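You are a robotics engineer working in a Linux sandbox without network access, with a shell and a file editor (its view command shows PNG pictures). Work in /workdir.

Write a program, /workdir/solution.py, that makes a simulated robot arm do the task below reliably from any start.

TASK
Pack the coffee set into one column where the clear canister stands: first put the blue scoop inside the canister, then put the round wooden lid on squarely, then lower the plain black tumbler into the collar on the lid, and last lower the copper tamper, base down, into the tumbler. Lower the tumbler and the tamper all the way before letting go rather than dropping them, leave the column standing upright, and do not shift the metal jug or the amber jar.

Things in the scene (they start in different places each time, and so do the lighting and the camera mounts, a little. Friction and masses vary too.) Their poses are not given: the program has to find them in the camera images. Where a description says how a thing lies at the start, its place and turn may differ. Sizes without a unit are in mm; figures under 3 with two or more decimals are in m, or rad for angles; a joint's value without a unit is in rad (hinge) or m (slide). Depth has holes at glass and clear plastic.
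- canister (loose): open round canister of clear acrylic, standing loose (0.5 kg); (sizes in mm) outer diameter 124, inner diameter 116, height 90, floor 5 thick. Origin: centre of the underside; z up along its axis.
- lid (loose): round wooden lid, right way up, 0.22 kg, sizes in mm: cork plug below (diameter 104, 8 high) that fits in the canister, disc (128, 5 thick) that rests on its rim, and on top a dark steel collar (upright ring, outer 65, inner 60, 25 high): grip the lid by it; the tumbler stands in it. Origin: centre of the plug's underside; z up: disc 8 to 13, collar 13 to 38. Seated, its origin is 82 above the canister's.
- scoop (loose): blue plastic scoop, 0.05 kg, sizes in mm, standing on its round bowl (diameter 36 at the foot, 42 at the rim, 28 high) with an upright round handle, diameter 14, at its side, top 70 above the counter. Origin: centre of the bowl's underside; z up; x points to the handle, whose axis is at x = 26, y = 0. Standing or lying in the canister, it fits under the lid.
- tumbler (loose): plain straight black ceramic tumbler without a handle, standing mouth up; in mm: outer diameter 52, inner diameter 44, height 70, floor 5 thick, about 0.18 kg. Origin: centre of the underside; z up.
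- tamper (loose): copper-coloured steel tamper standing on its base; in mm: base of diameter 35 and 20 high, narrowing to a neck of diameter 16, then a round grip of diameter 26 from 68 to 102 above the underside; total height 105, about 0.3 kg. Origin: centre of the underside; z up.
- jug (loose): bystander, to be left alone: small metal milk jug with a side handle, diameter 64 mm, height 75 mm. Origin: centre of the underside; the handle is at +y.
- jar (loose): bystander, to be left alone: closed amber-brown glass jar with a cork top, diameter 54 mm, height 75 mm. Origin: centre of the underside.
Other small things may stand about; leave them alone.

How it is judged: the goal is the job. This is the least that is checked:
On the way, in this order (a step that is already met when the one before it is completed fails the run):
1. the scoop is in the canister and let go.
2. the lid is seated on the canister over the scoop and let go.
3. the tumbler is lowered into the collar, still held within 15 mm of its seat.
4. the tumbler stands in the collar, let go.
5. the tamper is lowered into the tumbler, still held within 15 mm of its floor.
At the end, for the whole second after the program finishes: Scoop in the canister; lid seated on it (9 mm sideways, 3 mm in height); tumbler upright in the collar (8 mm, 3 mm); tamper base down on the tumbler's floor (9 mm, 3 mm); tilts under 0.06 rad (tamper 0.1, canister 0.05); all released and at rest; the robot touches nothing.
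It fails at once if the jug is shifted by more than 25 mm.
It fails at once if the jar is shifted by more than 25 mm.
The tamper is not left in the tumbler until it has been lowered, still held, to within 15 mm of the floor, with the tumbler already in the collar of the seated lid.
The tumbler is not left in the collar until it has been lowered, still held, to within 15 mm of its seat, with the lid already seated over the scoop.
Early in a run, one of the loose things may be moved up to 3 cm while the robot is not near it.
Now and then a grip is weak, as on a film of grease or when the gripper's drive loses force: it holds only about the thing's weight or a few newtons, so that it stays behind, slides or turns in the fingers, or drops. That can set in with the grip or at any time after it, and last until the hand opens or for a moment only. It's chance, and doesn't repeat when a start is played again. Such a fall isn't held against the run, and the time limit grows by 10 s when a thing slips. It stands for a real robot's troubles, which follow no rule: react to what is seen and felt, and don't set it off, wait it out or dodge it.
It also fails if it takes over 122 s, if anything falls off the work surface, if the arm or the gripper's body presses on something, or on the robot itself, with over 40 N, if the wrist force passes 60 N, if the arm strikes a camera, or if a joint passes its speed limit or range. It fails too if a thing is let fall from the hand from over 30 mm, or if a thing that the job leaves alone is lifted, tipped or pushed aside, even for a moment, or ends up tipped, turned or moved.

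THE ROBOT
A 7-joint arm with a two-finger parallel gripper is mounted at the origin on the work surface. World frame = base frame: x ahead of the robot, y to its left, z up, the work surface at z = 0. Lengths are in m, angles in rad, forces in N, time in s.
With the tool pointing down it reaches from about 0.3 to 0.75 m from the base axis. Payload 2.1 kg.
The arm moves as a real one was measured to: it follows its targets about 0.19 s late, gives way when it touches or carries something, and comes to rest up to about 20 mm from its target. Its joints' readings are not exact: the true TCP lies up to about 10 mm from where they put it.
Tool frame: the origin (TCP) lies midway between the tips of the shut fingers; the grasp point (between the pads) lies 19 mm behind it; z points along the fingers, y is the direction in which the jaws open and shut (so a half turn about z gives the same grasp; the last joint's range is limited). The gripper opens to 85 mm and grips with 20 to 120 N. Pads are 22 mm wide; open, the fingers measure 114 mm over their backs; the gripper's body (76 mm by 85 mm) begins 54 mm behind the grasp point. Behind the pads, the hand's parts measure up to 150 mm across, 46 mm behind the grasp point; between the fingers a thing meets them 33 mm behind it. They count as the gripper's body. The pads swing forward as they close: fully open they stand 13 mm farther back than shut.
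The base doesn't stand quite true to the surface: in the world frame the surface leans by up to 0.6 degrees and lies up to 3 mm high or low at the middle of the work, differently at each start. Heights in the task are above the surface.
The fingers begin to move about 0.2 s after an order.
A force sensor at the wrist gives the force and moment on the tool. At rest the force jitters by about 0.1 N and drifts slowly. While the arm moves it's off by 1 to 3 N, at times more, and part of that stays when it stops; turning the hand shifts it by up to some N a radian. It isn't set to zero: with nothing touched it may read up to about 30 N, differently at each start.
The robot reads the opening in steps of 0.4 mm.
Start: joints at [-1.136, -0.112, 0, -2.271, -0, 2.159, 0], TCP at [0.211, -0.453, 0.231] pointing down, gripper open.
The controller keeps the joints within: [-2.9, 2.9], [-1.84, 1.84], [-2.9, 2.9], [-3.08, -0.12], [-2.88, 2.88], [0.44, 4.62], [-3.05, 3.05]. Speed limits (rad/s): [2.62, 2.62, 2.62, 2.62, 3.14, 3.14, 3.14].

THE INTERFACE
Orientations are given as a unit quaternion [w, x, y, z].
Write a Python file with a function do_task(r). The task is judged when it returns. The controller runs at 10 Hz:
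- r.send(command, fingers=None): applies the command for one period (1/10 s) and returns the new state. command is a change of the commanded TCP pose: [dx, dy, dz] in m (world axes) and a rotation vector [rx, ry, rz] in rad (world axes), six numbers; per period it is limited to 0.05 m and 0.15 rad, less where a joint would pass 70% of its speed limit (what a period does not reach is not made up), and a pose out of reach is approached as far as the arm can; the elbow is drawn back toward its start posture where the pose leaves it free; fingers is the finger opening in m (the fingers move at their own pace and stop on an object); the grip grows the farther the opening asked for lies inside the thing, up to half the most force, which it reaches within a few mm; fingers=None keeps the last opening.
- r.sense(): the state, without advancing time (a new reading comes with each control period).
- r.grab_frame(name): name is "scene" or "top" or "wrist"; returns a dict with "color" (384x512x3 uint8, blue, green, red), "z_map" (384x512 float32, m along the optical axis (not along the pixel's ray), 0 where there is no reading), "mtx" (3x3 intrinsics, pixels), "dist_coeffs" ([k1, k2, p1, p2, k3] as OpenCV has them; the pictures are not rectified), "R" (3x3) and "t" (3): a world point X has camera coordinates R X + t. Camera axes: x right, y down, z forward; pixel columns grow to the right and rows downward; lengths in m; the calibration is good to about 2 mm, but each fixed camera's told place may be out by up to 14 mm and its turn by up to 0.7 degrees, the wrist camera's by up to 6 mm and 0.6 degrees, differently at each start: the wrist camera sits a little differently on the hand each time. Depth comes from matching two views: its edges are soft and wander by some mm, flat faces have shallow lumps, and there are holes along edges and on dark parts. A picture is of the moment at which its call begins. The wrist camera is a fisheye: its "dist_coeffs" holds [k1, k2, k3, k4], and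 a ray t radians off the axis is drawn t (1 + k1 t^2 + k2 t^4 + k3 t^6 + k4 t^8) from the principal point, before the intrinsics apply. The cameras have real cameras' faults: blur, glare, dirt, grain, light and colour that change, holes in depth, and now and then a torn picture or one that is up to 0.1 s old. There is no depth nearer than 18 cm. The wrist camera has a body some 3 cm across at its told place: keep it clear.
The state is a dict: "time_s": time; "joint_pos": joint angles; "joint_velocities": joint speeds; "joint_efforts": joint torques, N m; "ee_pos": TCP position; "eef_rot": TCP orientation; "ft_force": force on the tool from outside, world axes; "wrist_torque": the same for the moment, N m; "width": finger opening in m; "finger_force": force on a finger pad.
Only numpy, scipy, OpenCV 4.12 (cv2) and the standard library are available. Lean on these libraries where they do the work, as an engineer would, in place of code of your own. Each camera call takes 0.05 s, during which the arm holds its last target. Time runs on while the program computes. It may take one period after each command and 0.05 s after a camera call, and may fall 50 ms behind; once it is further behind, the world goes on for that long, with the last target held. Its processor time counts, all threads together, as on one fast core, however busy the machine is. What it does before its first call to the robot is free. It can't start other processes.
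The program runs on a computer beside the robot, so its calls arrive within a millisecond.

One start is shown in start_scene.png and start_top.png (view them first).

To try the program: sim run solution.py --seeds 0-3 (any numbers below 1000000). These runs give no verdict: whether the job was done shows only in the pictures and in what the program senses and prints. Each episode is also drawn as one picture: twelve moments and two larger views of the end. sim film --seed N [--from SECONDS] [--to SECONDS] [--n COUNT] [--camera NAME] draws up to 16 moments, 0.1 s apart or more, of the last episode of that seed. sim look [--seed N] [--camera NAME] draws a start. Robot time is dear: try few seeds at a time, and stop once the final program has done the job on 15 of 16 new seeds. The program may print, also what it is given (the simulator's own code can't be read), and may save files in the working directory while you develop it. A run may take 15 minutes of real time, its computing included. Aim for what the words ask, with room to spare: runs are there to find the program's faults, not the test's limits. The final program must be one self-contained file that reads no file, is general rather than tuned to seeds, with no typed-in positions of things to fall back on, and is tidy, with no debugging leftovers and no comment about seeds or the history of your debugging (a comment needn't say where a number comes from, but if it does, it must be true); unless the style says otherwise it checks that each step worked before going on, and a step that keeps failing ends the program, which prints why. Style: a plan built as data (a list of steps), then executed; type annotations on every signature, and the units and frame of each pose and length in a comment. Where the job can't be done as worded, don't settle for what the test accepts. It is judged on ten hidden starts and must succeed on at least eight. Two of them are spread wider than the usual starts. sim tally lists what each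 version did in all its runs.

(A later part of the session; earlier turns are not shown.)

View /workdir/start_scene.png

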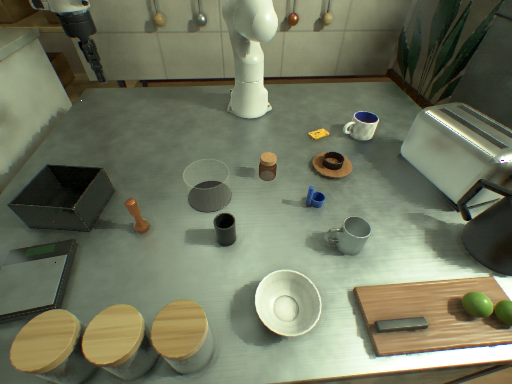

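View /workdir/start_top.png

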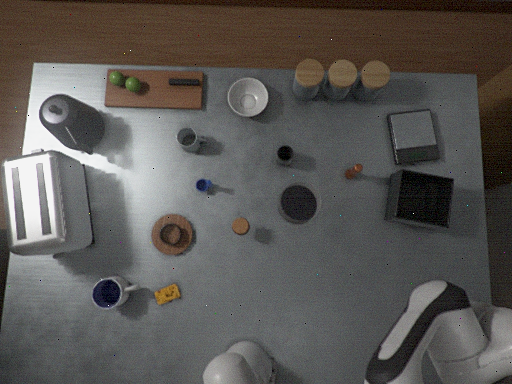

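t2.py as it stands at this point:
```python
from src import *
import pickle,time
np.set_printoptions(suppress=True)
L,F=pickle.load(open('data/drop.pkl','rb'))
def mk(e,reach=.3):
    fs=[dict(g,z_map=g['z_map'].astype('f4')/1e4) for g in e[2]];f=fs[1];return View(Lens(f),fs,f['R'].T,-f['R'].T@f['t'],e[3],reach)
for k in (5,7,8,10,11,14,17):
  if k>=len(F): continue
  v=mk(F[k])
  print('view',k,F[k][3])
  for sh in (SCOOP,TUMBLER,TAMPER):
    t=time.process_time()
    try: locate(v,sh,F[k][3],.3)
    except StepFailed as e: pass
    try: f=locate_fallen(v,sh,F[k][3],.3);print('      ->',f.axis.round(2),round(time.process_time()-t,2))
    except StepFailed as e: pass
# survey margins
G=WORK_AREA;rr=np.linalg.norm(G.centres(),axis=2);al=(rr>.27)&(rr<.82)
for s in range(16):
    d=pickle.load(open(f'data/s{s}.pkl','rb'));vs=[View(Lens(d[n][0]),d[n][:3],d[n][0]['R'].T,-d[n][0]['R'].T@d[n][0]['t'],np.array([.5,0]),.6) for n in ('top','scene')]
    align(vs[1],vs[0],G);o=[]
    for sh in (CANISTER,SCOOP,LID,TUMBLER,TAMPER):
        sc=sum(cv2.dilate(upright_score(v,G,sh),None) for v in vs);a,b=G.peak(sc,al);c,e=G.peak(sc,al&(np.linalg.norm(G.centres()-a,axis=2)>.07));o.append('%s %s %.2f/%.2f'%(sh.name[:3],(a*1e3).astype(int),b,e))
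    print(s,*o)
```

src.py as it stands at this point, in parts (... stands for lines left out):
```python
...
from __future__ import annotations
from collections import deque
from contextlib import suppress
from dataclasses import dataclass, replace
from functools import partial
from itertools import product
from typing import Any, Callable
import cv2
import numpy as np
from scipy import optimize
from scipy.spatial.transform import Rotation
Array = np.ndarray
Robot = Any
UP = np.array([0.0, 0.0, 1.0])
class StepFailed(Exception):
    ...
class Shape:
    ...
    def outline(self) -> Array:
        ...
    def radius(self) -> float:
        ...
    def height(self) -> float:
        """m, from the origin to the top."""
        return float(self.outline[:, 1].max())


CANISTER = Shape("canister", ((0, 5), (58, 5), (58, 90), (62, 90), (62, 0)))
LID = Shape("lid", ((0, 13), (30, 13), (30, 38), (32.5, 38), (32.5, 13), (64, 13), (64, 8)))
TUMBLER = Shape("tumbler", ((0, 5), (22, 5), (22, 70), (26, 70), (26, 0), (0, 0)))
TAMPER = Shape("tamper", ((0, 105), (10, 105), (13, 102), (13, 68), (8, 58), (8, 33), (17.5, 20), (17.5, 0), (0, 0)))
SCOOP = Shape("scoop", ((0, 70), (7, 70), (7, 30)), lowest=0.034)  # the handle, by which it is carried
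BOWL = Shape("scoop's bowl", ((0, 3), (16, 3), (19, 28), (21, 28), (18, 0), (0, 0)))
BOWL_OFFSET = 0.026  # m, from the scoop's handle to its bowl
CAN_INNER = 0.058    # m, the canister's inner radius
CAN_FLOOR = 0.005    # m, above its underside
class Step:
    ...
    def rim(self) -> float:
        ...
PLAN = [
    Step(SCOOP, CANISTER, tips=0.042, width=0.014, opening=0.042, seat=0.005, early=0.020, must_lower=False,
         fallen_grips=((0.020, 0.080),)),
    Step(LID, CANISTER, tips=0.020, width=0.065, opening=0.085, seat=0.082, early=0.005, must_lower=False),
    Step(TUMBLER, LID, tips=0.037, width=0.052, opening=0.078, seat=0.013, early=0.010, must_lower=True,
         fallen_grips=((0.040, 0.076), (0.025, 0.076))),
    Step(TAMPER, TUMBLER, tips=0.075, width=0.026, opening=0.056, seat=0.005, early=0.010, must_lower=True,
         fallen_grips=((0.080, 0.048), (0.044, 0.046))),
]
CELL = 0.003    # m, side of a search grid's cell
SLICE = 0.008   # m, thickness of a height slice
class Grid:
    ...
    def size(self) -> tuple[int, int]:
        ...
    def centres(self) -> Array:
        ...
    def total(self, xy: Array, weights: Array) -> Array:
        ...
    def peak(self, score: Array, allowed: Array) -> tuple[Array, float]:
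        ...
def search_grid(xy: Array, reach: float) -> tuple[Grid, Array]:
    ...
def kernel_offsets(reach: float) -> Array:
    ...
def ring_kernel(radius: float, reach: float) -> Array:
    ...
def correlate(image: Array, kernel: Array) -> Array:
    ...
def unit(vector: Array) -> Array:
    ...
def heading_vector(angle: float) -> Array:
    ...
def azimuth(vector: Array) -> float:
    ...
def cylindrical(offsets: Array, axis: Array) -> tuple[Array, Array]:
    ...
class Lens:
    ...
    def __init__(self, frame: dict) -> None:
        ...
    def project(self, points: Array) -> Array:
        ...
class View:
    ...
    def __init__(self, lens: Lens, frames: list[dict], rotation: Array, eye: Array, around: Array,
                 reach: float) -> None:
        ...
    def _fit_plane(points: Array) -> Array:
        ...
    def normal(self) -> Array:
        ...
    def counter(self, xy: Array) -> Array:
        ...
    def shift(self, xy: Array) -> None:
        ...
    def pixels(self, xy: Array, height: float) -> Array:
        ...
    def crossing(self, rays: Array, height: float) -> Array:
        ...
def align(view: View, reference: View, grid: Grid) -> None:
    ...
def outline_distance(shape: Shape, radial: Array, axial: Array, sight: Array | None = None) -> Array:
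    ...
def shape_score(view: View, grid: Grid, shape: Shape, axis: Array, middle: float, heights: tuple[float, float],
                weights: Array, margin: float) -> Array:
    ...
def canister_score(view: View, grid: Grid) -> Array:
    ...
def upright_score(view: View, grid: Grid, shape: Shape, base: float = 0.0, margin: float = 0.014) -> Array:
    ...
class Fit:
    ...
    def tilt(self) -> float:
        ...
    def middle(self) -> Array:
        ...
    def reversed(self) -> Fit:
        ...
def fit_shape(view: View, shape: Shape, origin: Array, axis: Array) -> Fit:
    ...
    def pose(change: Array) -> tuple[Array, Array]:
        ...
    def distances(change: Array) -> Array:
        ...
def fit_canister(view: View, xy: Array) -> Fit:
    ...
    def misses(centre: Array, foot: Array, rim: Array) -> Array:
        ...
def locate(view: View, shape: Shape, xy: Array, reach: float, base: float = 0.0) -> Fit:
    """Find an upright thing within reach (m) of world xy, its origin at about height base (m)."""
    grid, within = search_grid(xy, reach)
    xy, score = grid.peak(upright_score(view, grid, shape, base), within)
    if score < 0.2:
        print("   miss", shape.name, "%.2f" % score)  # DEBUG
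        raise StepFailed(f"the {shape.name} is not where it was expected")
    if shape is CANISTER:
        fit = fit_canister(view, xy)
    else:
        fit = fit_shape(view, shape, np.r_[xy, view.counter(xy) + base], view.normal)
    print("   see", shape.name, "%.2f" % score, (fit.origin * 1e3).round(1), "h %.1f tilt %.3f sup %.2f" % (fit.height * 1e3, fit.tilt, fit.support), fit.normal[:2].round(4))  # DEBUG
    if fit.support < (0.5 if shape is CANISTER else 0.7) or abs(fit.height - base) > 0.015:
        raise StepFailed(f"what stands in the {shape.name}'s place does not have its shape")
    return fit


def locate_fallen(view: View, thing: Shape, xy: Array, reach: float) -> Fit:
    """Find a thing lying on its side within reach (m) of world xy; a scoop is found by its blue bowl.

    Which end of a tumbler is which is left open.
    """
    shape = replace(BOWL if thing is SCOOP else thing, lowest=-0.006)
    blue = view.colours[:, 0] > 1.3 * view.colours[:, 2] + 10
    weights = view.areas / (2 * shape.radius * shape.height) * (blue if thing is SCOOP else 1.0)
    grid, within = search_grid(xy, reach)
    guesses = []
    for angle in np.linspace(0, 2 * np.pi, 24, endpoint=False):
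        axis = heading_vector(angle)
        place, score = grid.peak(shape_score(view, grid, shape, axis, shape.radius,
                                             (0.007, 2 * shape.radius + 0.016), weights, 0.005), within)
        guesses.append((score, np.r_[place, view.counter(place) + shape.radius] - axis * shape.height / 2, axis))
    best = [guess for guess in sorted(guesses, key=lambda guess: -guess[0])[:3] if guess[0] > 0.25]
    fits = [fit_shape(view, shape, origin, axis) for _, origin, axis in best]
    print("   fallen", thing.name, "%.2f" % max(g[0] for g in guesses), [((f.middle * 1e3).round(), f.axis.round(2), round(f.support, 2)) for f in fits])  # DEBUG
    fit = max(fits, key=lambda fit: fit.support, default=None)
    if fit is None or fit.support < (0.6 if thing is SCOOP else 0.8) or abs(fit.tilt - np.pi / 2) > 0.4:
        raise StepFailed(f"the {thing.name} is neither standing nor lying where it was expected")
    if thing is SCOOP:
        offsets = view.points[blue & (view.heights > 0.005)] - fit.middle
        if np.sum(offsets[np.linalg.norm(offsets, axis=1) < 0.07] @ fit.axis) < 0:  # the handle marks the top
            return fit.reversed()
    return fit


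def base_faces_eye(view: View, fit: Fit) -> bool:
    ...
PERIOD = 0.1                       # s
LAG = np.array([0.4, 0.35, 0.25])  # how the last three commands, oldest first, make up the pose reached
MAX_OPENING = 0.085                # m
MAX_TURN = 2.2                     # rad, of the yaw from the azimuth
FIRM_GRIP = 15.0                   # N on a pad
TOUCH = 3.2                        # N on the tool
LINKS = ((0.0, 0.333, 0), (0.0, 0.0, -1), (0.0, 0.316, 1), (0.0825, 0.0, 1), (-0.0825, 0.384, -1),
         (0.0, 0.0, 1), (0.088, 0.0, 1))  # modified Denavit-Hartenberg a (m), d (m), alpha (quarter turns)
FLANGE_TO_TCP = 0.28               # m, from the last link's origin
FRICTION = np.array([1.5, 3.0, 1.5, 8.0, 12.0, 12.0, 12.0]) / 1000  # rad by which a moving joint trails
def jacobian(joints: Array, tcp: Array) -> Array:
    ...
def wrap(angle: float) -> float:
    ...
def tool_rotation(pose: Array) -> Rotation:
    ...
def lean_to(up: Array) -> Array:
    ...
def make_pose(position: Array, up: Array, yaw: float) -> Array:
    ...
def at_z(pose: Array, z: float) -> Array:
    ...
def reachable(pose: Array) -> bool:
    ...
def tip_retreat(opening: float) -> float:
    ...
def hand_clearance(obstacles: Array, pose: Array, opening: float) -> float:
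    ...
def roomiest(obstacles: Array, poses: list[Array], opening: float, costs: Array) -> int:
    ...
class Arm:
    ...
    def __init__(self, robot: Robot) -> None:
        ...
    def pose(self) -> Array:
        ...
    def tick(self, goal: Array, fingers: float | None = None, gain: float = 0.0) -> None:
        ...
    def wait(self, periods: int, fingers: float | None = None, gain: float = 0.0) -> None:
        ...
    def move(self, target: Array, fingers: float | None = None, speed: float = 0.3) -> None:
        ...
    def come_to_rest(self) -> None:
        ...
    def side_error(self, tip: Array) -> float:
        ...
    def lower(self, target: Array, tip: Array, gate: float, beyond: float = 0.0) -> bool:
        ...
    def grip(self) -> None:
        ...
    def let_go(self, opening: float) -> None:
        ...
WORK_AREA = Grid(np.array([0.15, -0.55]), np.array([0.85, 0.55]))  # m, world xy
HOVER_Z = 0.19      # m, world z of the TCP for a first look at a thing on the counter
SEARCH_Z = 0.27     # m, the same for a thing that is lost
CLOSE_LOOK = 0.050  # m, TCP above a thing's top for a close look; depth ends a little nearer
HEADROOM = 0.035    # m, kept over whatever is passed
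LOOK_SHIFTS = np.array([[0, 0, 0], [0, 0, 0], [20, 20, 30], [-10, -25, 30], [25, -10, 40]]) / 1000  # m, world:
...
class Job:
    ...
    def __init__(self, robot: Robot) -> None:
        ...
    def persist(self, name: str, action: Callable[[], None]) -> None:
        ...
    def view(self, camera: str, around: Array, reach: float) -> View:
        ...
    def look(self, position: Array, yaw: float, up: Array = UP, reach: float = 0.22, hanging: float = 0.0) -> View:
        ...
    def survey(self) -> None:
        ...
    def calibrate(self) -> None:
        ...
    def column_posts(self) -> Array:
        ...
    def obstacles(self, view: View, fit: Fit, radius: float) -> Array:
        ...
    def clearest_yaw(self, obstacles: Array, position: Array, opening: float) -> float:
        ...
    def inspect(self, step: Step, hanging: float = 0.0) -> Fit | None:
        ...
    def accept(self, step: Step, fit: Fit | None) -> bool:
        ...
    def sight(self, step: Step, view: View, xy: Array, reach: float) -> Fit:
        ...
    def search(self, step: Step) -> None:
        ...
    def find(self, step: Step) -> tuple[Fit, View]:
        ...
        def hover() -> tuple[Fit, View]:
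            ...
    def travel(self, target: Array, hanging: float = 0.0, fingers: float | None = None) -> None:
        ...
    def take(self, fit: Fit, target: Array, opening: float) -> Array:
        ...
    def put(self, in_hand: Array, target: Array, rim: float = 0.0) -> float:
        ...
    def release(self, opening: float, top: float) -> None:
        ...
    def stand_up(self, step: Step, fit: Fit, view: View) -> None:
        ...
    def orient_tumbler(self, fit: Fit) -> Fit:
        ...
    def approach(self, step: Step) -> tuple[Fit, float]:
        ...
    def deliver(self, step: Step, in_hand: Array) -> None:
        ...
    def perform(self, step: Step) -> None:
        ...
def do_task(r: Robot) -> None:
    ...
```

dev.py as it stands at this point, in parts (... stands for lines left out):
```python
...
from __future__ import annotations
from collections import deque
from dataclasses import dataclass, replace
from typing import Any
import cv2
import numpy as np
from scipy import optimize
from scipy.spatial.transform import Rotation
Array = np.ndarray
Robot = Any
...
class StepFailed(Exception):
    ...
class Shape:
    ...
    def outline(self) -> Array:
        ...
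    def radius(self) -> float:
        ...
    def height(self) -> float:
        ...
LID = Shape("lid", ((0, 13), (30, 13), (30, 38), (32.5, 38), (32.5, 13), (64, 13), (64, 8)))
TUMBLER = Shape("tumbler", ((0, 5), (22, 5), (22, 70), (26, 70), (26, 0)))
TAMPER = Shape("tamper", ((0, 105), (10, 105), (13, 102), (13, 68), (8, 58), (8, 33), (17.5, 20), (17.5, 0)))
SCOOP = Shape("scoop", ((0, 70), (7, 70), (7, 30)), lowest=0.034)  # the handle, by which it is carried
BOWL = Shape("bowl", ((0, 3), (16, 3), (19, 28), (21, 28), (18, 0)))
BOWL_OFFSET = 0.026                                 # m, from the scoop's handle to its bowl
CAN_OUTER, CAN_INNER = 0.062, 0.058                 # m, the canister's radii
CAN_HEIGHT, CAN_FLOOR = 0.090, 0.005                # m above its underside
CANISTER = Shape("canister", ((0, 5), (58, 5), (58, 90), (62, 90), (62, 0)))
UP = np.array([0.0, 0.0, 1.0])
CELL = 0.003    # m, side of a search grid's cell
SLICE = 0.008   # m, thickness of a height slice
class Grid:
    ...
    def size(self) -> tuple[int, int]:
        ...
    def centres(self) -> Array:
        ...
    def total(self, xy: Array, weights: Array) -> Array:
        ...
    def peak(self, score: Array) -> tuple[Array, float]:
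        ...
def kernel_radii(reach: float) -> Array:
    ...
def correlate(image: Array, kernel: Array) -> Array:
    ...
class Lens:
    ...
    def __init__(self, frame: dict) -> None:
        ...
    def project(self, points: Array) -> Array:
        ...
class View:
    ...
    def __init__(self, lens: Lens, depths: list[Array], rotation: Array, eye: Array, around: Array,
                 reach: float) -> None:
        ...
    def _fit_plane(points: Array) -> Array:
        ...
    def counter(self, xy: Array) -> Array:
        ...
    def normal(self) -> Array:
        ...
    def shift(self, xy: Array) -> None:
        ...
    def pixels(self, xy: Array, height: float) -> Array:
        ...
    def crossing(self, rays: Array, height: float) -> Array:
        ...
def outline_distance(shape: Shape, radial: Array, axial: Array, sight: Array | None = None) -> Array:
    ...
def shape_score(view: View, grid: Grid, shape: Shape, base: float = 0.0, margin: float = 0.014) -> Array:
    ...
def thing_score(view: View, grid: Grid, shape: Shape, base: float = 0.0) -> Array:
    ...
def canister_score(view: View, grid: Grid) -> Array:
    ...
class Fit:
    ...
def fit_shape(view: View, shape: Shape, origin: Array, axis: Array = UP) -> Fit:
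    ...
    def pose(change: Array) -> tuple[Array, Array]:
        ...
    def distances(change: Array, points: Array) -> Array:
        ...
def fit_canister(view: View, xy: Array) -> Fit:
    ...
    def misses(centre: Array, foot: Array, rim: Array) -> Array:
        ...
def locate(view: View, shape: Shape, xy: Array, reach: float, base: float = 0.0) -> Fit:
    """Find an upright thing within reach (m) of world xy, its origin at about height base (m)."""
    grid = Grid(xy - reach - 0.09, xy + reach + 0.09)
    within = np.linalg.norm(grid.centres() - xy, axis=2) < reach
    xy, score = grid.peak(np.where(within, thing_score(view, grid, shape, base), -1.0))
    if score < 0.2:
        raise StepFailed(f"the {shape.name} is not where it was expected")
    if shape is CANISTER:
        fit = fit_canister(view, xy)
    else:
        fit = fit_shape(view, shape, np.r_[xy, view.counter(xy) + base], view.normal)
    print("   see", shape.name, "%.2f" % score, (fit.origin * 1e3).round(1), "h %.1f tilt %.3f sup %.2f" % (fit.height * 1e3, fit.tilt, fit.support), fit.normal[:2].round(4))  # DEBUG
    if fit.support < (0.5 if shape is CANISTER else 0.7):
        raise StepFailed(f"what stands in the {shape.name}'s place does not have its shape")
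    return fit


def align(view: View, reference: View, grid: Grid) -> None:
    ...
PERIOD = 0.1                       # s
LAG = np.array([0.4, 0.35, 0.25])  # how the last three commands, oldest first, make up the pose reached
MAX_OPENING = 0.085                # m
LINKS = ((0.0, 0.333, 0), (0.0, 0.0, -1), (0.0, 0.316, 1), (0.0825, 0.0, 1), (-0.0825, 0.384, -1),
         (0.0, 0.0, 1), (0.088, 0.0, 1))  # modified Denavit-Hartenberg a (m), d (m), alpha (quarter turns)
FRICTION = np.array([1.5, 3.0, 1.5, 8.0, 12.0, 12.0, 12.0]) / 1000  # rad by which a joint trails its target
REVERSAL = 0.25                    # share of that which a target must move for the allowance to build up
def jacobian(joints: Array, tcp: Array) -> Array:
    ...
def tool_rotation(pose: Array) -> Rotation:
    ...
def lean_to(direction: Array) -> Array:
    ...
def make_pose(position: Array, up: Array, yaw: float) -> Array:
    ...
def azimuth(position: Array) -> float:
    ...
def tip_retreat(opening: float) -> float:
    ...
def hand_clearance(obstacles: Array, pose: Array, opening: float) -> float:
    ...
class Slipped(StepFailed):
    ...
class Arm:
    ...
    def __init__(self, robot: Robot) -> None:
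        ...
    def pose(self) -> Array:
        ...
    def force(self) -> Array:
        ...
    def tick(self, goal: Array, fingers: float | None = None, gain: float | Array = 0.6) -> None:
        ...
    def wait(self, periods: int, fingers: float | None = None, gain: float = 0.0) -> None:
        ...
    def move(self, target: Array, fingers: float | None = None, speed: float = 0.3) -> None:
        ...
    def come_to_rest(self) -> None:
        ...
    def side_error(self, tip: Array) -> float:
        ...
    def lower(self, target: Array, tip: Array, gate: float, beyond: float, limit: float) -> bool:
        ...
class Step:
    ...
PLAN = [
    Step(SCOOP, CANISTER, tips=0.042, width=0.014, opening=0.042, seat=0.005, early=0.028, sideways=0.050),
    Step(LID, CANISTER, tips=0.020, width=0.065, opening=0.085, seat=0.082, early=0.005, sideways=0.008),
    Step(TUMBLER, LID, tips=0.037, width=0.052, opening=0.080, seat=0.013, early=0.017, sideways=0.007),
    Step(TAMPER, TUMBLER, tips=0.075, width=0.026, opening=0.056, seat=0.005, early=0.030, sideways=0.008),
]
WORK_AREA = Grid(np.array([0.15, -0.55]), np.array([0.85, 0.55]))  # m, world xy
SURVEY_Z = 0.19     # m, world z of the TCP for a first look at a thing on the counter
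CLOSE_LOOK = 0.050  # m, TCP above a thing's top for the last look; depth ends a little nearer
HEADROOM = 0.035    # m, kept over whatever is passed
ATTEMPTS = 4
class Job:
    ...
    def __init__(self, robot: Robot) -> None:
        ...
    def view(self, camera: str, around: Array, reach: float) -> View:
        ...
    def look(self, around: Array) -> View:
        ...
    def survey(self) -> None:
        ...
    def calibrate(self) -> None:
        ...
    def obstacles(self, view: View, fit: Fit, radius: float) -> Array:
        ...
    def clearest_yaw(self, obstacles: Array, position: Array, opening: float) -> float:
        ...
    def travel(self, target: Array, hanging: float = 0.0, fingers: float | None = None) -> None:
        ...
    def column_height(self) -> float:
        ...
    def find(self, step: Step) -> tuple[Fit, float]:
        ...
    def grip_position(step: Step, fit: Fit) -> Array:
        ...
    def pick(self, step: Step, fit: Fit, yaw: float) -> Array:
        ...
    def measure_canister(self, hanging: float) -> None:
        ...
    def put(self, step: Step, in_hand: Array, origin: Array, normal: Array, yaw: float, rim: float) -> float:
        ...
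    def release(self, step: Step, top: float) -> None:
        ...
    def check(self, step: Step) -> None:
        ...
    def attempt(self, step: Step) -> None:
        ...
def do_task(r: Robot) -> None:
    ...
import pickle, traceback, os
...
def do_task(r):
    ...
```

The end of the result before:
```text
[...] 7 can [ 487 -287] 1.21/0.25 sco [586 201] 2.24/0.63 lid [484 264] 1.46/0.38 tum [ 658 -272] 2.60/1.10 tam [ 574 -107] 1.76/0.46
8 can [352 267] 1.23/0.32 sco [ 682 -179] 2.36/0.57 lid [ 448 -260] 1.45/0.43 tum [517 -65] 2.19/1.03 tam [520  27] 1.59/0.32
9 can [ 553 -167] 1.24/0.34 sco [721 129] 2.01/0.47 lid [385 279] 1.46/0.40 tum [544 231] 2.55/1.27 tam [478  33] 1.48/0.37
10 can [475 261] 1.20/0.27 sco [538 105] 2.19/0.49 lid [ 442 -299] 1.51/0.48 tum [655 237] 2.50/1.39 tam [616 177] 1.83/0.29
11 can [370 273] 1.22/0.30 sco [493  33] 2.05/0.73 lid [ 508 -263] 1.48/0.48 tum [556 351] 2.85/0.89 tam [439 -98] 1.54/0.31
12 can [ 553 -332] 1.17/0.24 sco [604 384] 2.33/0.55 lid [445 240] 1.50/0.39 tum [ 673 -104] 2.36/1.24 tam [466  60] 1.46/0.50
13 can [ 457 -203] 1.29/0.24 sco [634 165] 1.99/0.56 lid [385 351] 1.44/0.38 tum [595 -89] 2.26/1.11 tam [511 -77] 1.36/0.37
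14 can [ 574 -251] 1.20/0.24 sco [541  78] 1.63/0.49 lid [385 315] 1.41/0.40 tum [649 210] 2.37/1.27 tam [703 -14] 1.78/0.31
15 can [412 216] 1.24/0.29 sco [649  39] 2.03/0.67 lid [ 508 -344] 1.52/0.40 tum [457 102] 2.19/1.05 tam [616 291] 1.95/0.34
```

```bash
cd /workdir; python3 - <<'E'
s=open('src.py').read()
s=s.replace("(26, 70), (26, 0), (0, 0)))","(26, 70), (26, 0), (0, 0)), lowest=0.020)")
s=s.replace("if score < 0.2:","if score < (0.2 if shape is CANISTER else 0.3):")
s=s.replace("(0.5 if shape is CANISTER else 0.7) or abs(fit.height - base) > 0.015:","(0.5 if shape is CANISTER else 0.78) or abs(fit.height - base) > 0.015 or fit.tilt > 0.35:")
s=s.replace("fit.support < (0.6 if thing is SCOOP else 0.8)","fit.support < 0.78")
open('src.py','w').write(s)
E
OMP_NUM_THREADS=1 python3 t2.py | grep "see tumb\|^[0-9]" | cut -c1-150
cat src.py dev_tail.py > dev.py; rm -f data/run_*; sim run dev.py --seeds 2-3 
```

```text
   see tumbler 0.73 [ 664.2 -281.2    8.1] h -0.3 tilt 0.008 sup 0.96 [-0.0214  0.0155]
   see tumbler 0.79 [ 663.2 -279.8    7.7] h -0.3 tilt 0.002 sup 0.98 [-0.021   0.0149]
   see tumbler 0.34 [459.7  -9.2   7.7] h 3.7 tilt 0.010 sup 0.62 [-0.0268  0.0085]
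0 can [427 249] 1.21/0.28 sco [511  63] 2.12/0.72 lid [514 -92] 1.54/0.45 tum [ 565 -203] 1.91/0.62 tam [568 144] 1.73/0.31
1 can [ 517 -260] 1.22/0.24 sco [532 315] 2.18/0.56 lid [364 258] 1.43/0.43 tum [523  21] 1.89/0.71 tam [664 165] 1.84/0.26
2 can [481 114] 1.26/0.27 sco [ 703 -194] 2.18/0.50 lid [ 556 -302] 1.44/0.45 tum [679 255] 2.21/1.08 tam [580  63] 1.70/0.38
3 can [ 361 -314] 1.21/0.30 sco [487 -38] 1.50/0.58 lid [454 234] 1.47/0.40 tum [715  21] 2.03/1.00 tam [ 574 -164] 1.71/0.37
4 can [424 192] 1.27/0.26 sco [559  45] 2.07/0.58 lid [ 505 -329] 1.53/0.42 tum [ 574 -200] 1.80/1.08 tam [661  39] 1.70/0.35
5 can [ 400 -158] 1.28/0.25 sco [ 634 -161] 2.01/0.60 lid [583 246] 1.45/0.39 tum [637  30] 1.98/0.70 tam [646 156] 1.80/0.39
6 can [478 135] 1.30/0.26 sco [ 682 -152] 1.95/0.72 lid [ 472 -236] 1.53/0.43 tum [529   6] 1.86/1.08 tam [ 613 -254] 1.85/0.33
7 can [ 487 -287] 1.21/0.25 sco [586 201] 2.24/0.63 lid [484 264] 1.46/0.38 tum [ 658 -272] 2.19/0.86 tam [ 574 -107] 1.76/0.46
8 can [352 267] 1.23/0.32 sco [ 682 -179] 2.36/0.57 lid [ 448 -260] 1.45/0.43 tum [517 -65] 1.89/0.72 tam [520  27] 1.59/0.32
9 can [ 553 -167] 1.24/0.34 sco [721 129] 2.01/0.47 lid [385 279] 1.46/0.40 tum [547 234] 2.12/0.81 tam [478  33] 1.48/0.37
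10 can [475 261] 1.20/0.27 sco [538 105] 2.19/0.49 lid [ 442 -299] 1.51/0.48 tum [655 237] 2.11/1.00 tam [616 177] 1.83/0.29
11 can [370 273] 1.22/0.30 sco [493  33] 2.05/0.73 lid [ 508 -263] 1.48/0.48 tum [559 351] 2.35/0.61 tam [439 -98] 1.54/0.31
12 can [ 553 -332] 1.17/0.24 sco [604 384] 2.33/0.55 lid [445 240] 1.50/0.39 tum [ 673 -104] 1.92/0.91 tam [466  60] 1.46/0.50
13 can [ 457 -203] 1.29/0.24 sco [634 165] 1.99/0.56 lid [385 351] 1.44/0.38 tum [595 -89] 1.94/0.79 tam [511 -77] 1.36/0.37
14 can [ 574 -251] 1.20/0.24 sco [541  78] 1.63/0.49 lid [385 315] 1.41/0.40 tum [649 210] 1.96/0.93 tam [703 -14] 1.78/0.31
15 can [412 216] 1.24/0.29 sco [649  39] 2.03/0.67 lid [ 508 -344] 1.52/0.40 tum [457 102] 1.85/0.66 tam [616 291] 1.95/0.34
seed 2: ran (74.05 s, 1.2 s of it while the program computed)
  peaks (forces smoothed over 0.04 s; joint_speed as a share of its limit): {'wrist_N': 12.24, 'joint_speed': 0.52}
  printed:
       survey canister [482. 114.] 1.26
       survey scoop [ 704. -195.] 2.16
       survey lid [ 556. -303.] 1.53
       survey tumbler [682. 255.] 2.18
       survey tamper [580.  64.] 1.75
       see lid 0.86 [ 560.2 -289.1    1.6] h -0.2 tilt 0.000 sup 0.98 [-0.0157  0.0147]
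       see lid 0.86 [ 563.2 -285.8    1.6] h -0.2 tilt 0.001 sup 0.98 [-0.014   0.0102]
       see lid 0.82 [ 560.7 -281.9    1.4] h -0.2 tilt 0.001 sup 0.97 [-0.009   0.0107]
       calib [-4.  -0.2 -3.4  0.9] 0.05
       see scoop 0.81 [ 697.3 -205.     3.5] h -0.1 tilt 0.010 sup 0.99 [-0.0153  0.0139]
       room 17 of 45
       see scoop 0.88 [ 697.2 -202.6    3.6] h -0.1 tilt 0.002 sup 0.98 [-0.0155  0.0132]
       grip 17.5 s w 12.2 f 58.4 [ 0.6 -0.1 41.8]
       see canister 0.44 [478.2 110.9   3.4] h 0.0 tilt 0.000 sup 0.79 [-0.0222  0.0007]
       room 61 of 45
       scoop area 1.950013046370042
       put 27.0 s touched True short -0.1 side 2.0
       see canister 0.44 [478.3 111.7   3.8] h 0.0 tilt 0.000 sup 0.77 [-0.0224 -0.0007]
       room 61 of 45
       scoop area 897.8756244543841
       see lid 0.88 [ 559.7 -286.1    2.1] h -0.2 tilt 0.001 sup 0.98 [-0.0113  0.0136]
       room 1000 of 45
       see lid 0.76 [ 559.3 -283.5    2. ] h -0.2 tilt 0.001 sup 0.99 [-0.0124  0.0125]
       grip 38.0 s w 62.6 f 68.0 [-1.  -0.6 13. ]
       put 42.6 s touched True short 2.2 side 0.6
       see lid 0.80 [476.3 110.6  85.7] h 81.9 tilt 0.001 sup 0.99 [-0.0212 -0.0005]
       placed off [-0.3 -1.  -0.1]
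       see tumbler 0.68 [682.  251.6   6.1] h -0.6 tilt 0.007 sup 0.97 [-0.0252  0.0016]
       room 43 of 45
       see tumbler 0.82 [680.7 252.9   6.2] h -0.4 tilt 0.005 sup 0.98 [-0.0248  0.0006]
       grip 52.1 s w 50.8 f 62.5 [ 0.2  0.2 32.8]
       put 58.0 s touched True short 0.2 side 0.8
       see tumbler 0.75 [477.9 108.3  98.6] h 94.7 tilt 0.001 sup 0.97 [-0.0214  0.0001]
       placed off [ 1.9 -2.3 -0. ]
       see tamper 0.66 [581.6  56.2   4.1] h -0.2 tilt 0.006 sup 0.96 [-0.021   0.0039]
       room 31 of 45
       see tamper 0.70 [580.8  56.7   4. ] h -0.2 tilt 0.003 sup 0.97 [-0.021   0.0033]
       grip 65.5 s w 24.3 f 58.9 [ 0.1 -0.1 74.1]
       put 70.8 s touched True short 0.2 side 1.3
       see tamper 0.67 [478.4 107.4 103.9] h 99.9 tilt 0.004 sup 0.98 [-0.0214  0.0008]
       placed off [ 0.5 -1.   0.3]
    The column is packed, after 72.7 s
    log 292466
seed 3: ran (84.21 s, 0.96 s of it while the program computed)
  peaks (forces smoothed over 0.04 s; joint_speed as a share of its limit): {'wrist_N': 14.89, 'joint_speed': 0.41}
  printed:
       survey canister [ 362. -314.] 1.2
       survey scoop [485. -38.] 1.5
       survey lid [458. 234.] 1.44
       survey tumbler [716.  21.] 1.92
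       survey tamper [ 574. -165.] 1.72
       see lid 0.85 [465.4 243.8   5. ] h -0.2 tilt 0.000 sup 0.98 [-0.0287  0.0053]
       see lid 0.80 [465.9 242.8   5.3] h -0.2 tilt 0.000 sup 0.98 [-0.036   0.0019]
       see lid 0.83 [467.4 242.7   5.4] h -0.2 tilt 0.001 sup 0.97 [-0.035  -0.0057]
       calib [ 5.5 -3.6  1.5  0.2] 0.19
       see scoop 0.80 [473.8 -30.4   3.9] h -0.4 tilt 0.032 sup 0.92 [-0.0262  0.0093]
       room 17 of 45
       see scoop 0.85 [473.4 -30.7   4.1] h -0.4 tilt 0.020 sup 0.97 [-0.0266  0.007 ]
       grip 20.6 s w 11.8 f 58.4 [ 0.6  0.1 41.8]
       see canister 0.41 [ 363.8 -309.1    2.4] h 0.0 tilt 0.000 sup 0.81 [-0.016   0.0171]
       room 1000 of 45
       scoop area 0.0
       put 30.0 s touched True short -0.8 side 1.4
       see canister 0.44 [ 364.2 -308.7    2.7] h 0.0 tilt 0.000 sup 0.77 [-0.0171  0.0168]
       room 1000 of 45
       scoop area 875.5504839538968
       see lid 0.88 [467.4 242.7   5.3] h -0.2 tilt 0.002 sup 0.97 [-0.0308 -0.0001]
       room 1000 of 45
       see lid 0.72 [465.  244.6   5. ] h -0.2 tilt 0.001 sup 0.99 [-0.0297 -0.003 ]
       grip 42.0 s w 61.9 f 68.0 [-3.2  0.4 12.9]
       put 46.9 s touched True short 1.5 side 2.7
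       see lid 0.78 [ 364.7 -310.2   84.5] h 81.7 tilt 0.001 sup 0.99 [-0.0163  0.0162]
       placed off [ 1.9 -2.8 -0.2]
       see tumbler 0.66 [725.1  25.6   8.1] h -0.5 tilt 0.005 sup 0.95 [-0.0292  0.0122]
       room 36 of 45
       see tumbler 0.71 [724.1  27.4   8.4] h -0.3 tilt 0.006 sup 0.98 [-0.0292  0.0113]
       grip 58.9 s w 51.2 f 62.6 [ 0.3 -0.2 32.8]
       put 65.4 s touched True short 0.2 side 0.3
       see tumbler 0.59 [ 364.3 -312.    97.6] h 94.6 tilt 0.003 sup 0.97 [-0.0159  0.0169]
       placed off [-0.2 -2.   0.1]
       see tamper 0.61 [ 580.8 -164.7    5.7] h -0.3 tilt 0.003 sup 0.95 [-0.0234  0.0147]
       room 62 of 45
       see tamper 0.66 [ 580.4 -163.7    5.6] h -0.4 tilt 0.004 sup 0.97 [-0.0239  0.014 ]
       grip 75.1 s w 24.0 f 58.9 [ 0.  -0.4 74.1]
       put 81.0 s touched True short -0.2 side 0.2
       see tamper 0.62 [ 363.5 -312.5  102.6] h 99.5 tilt 0.016 sup 0.99 [-0.0155  0.0174]
       placed off [-0.7 -0.6  0. ]
    The column is packed, after 82.9 s
    log 160100
seed 2 drawn, picture: /workdir/pics/film_32_2.png
seed 3 drawn, picture: /workdir/pics/film_32_3.png
2 run
```

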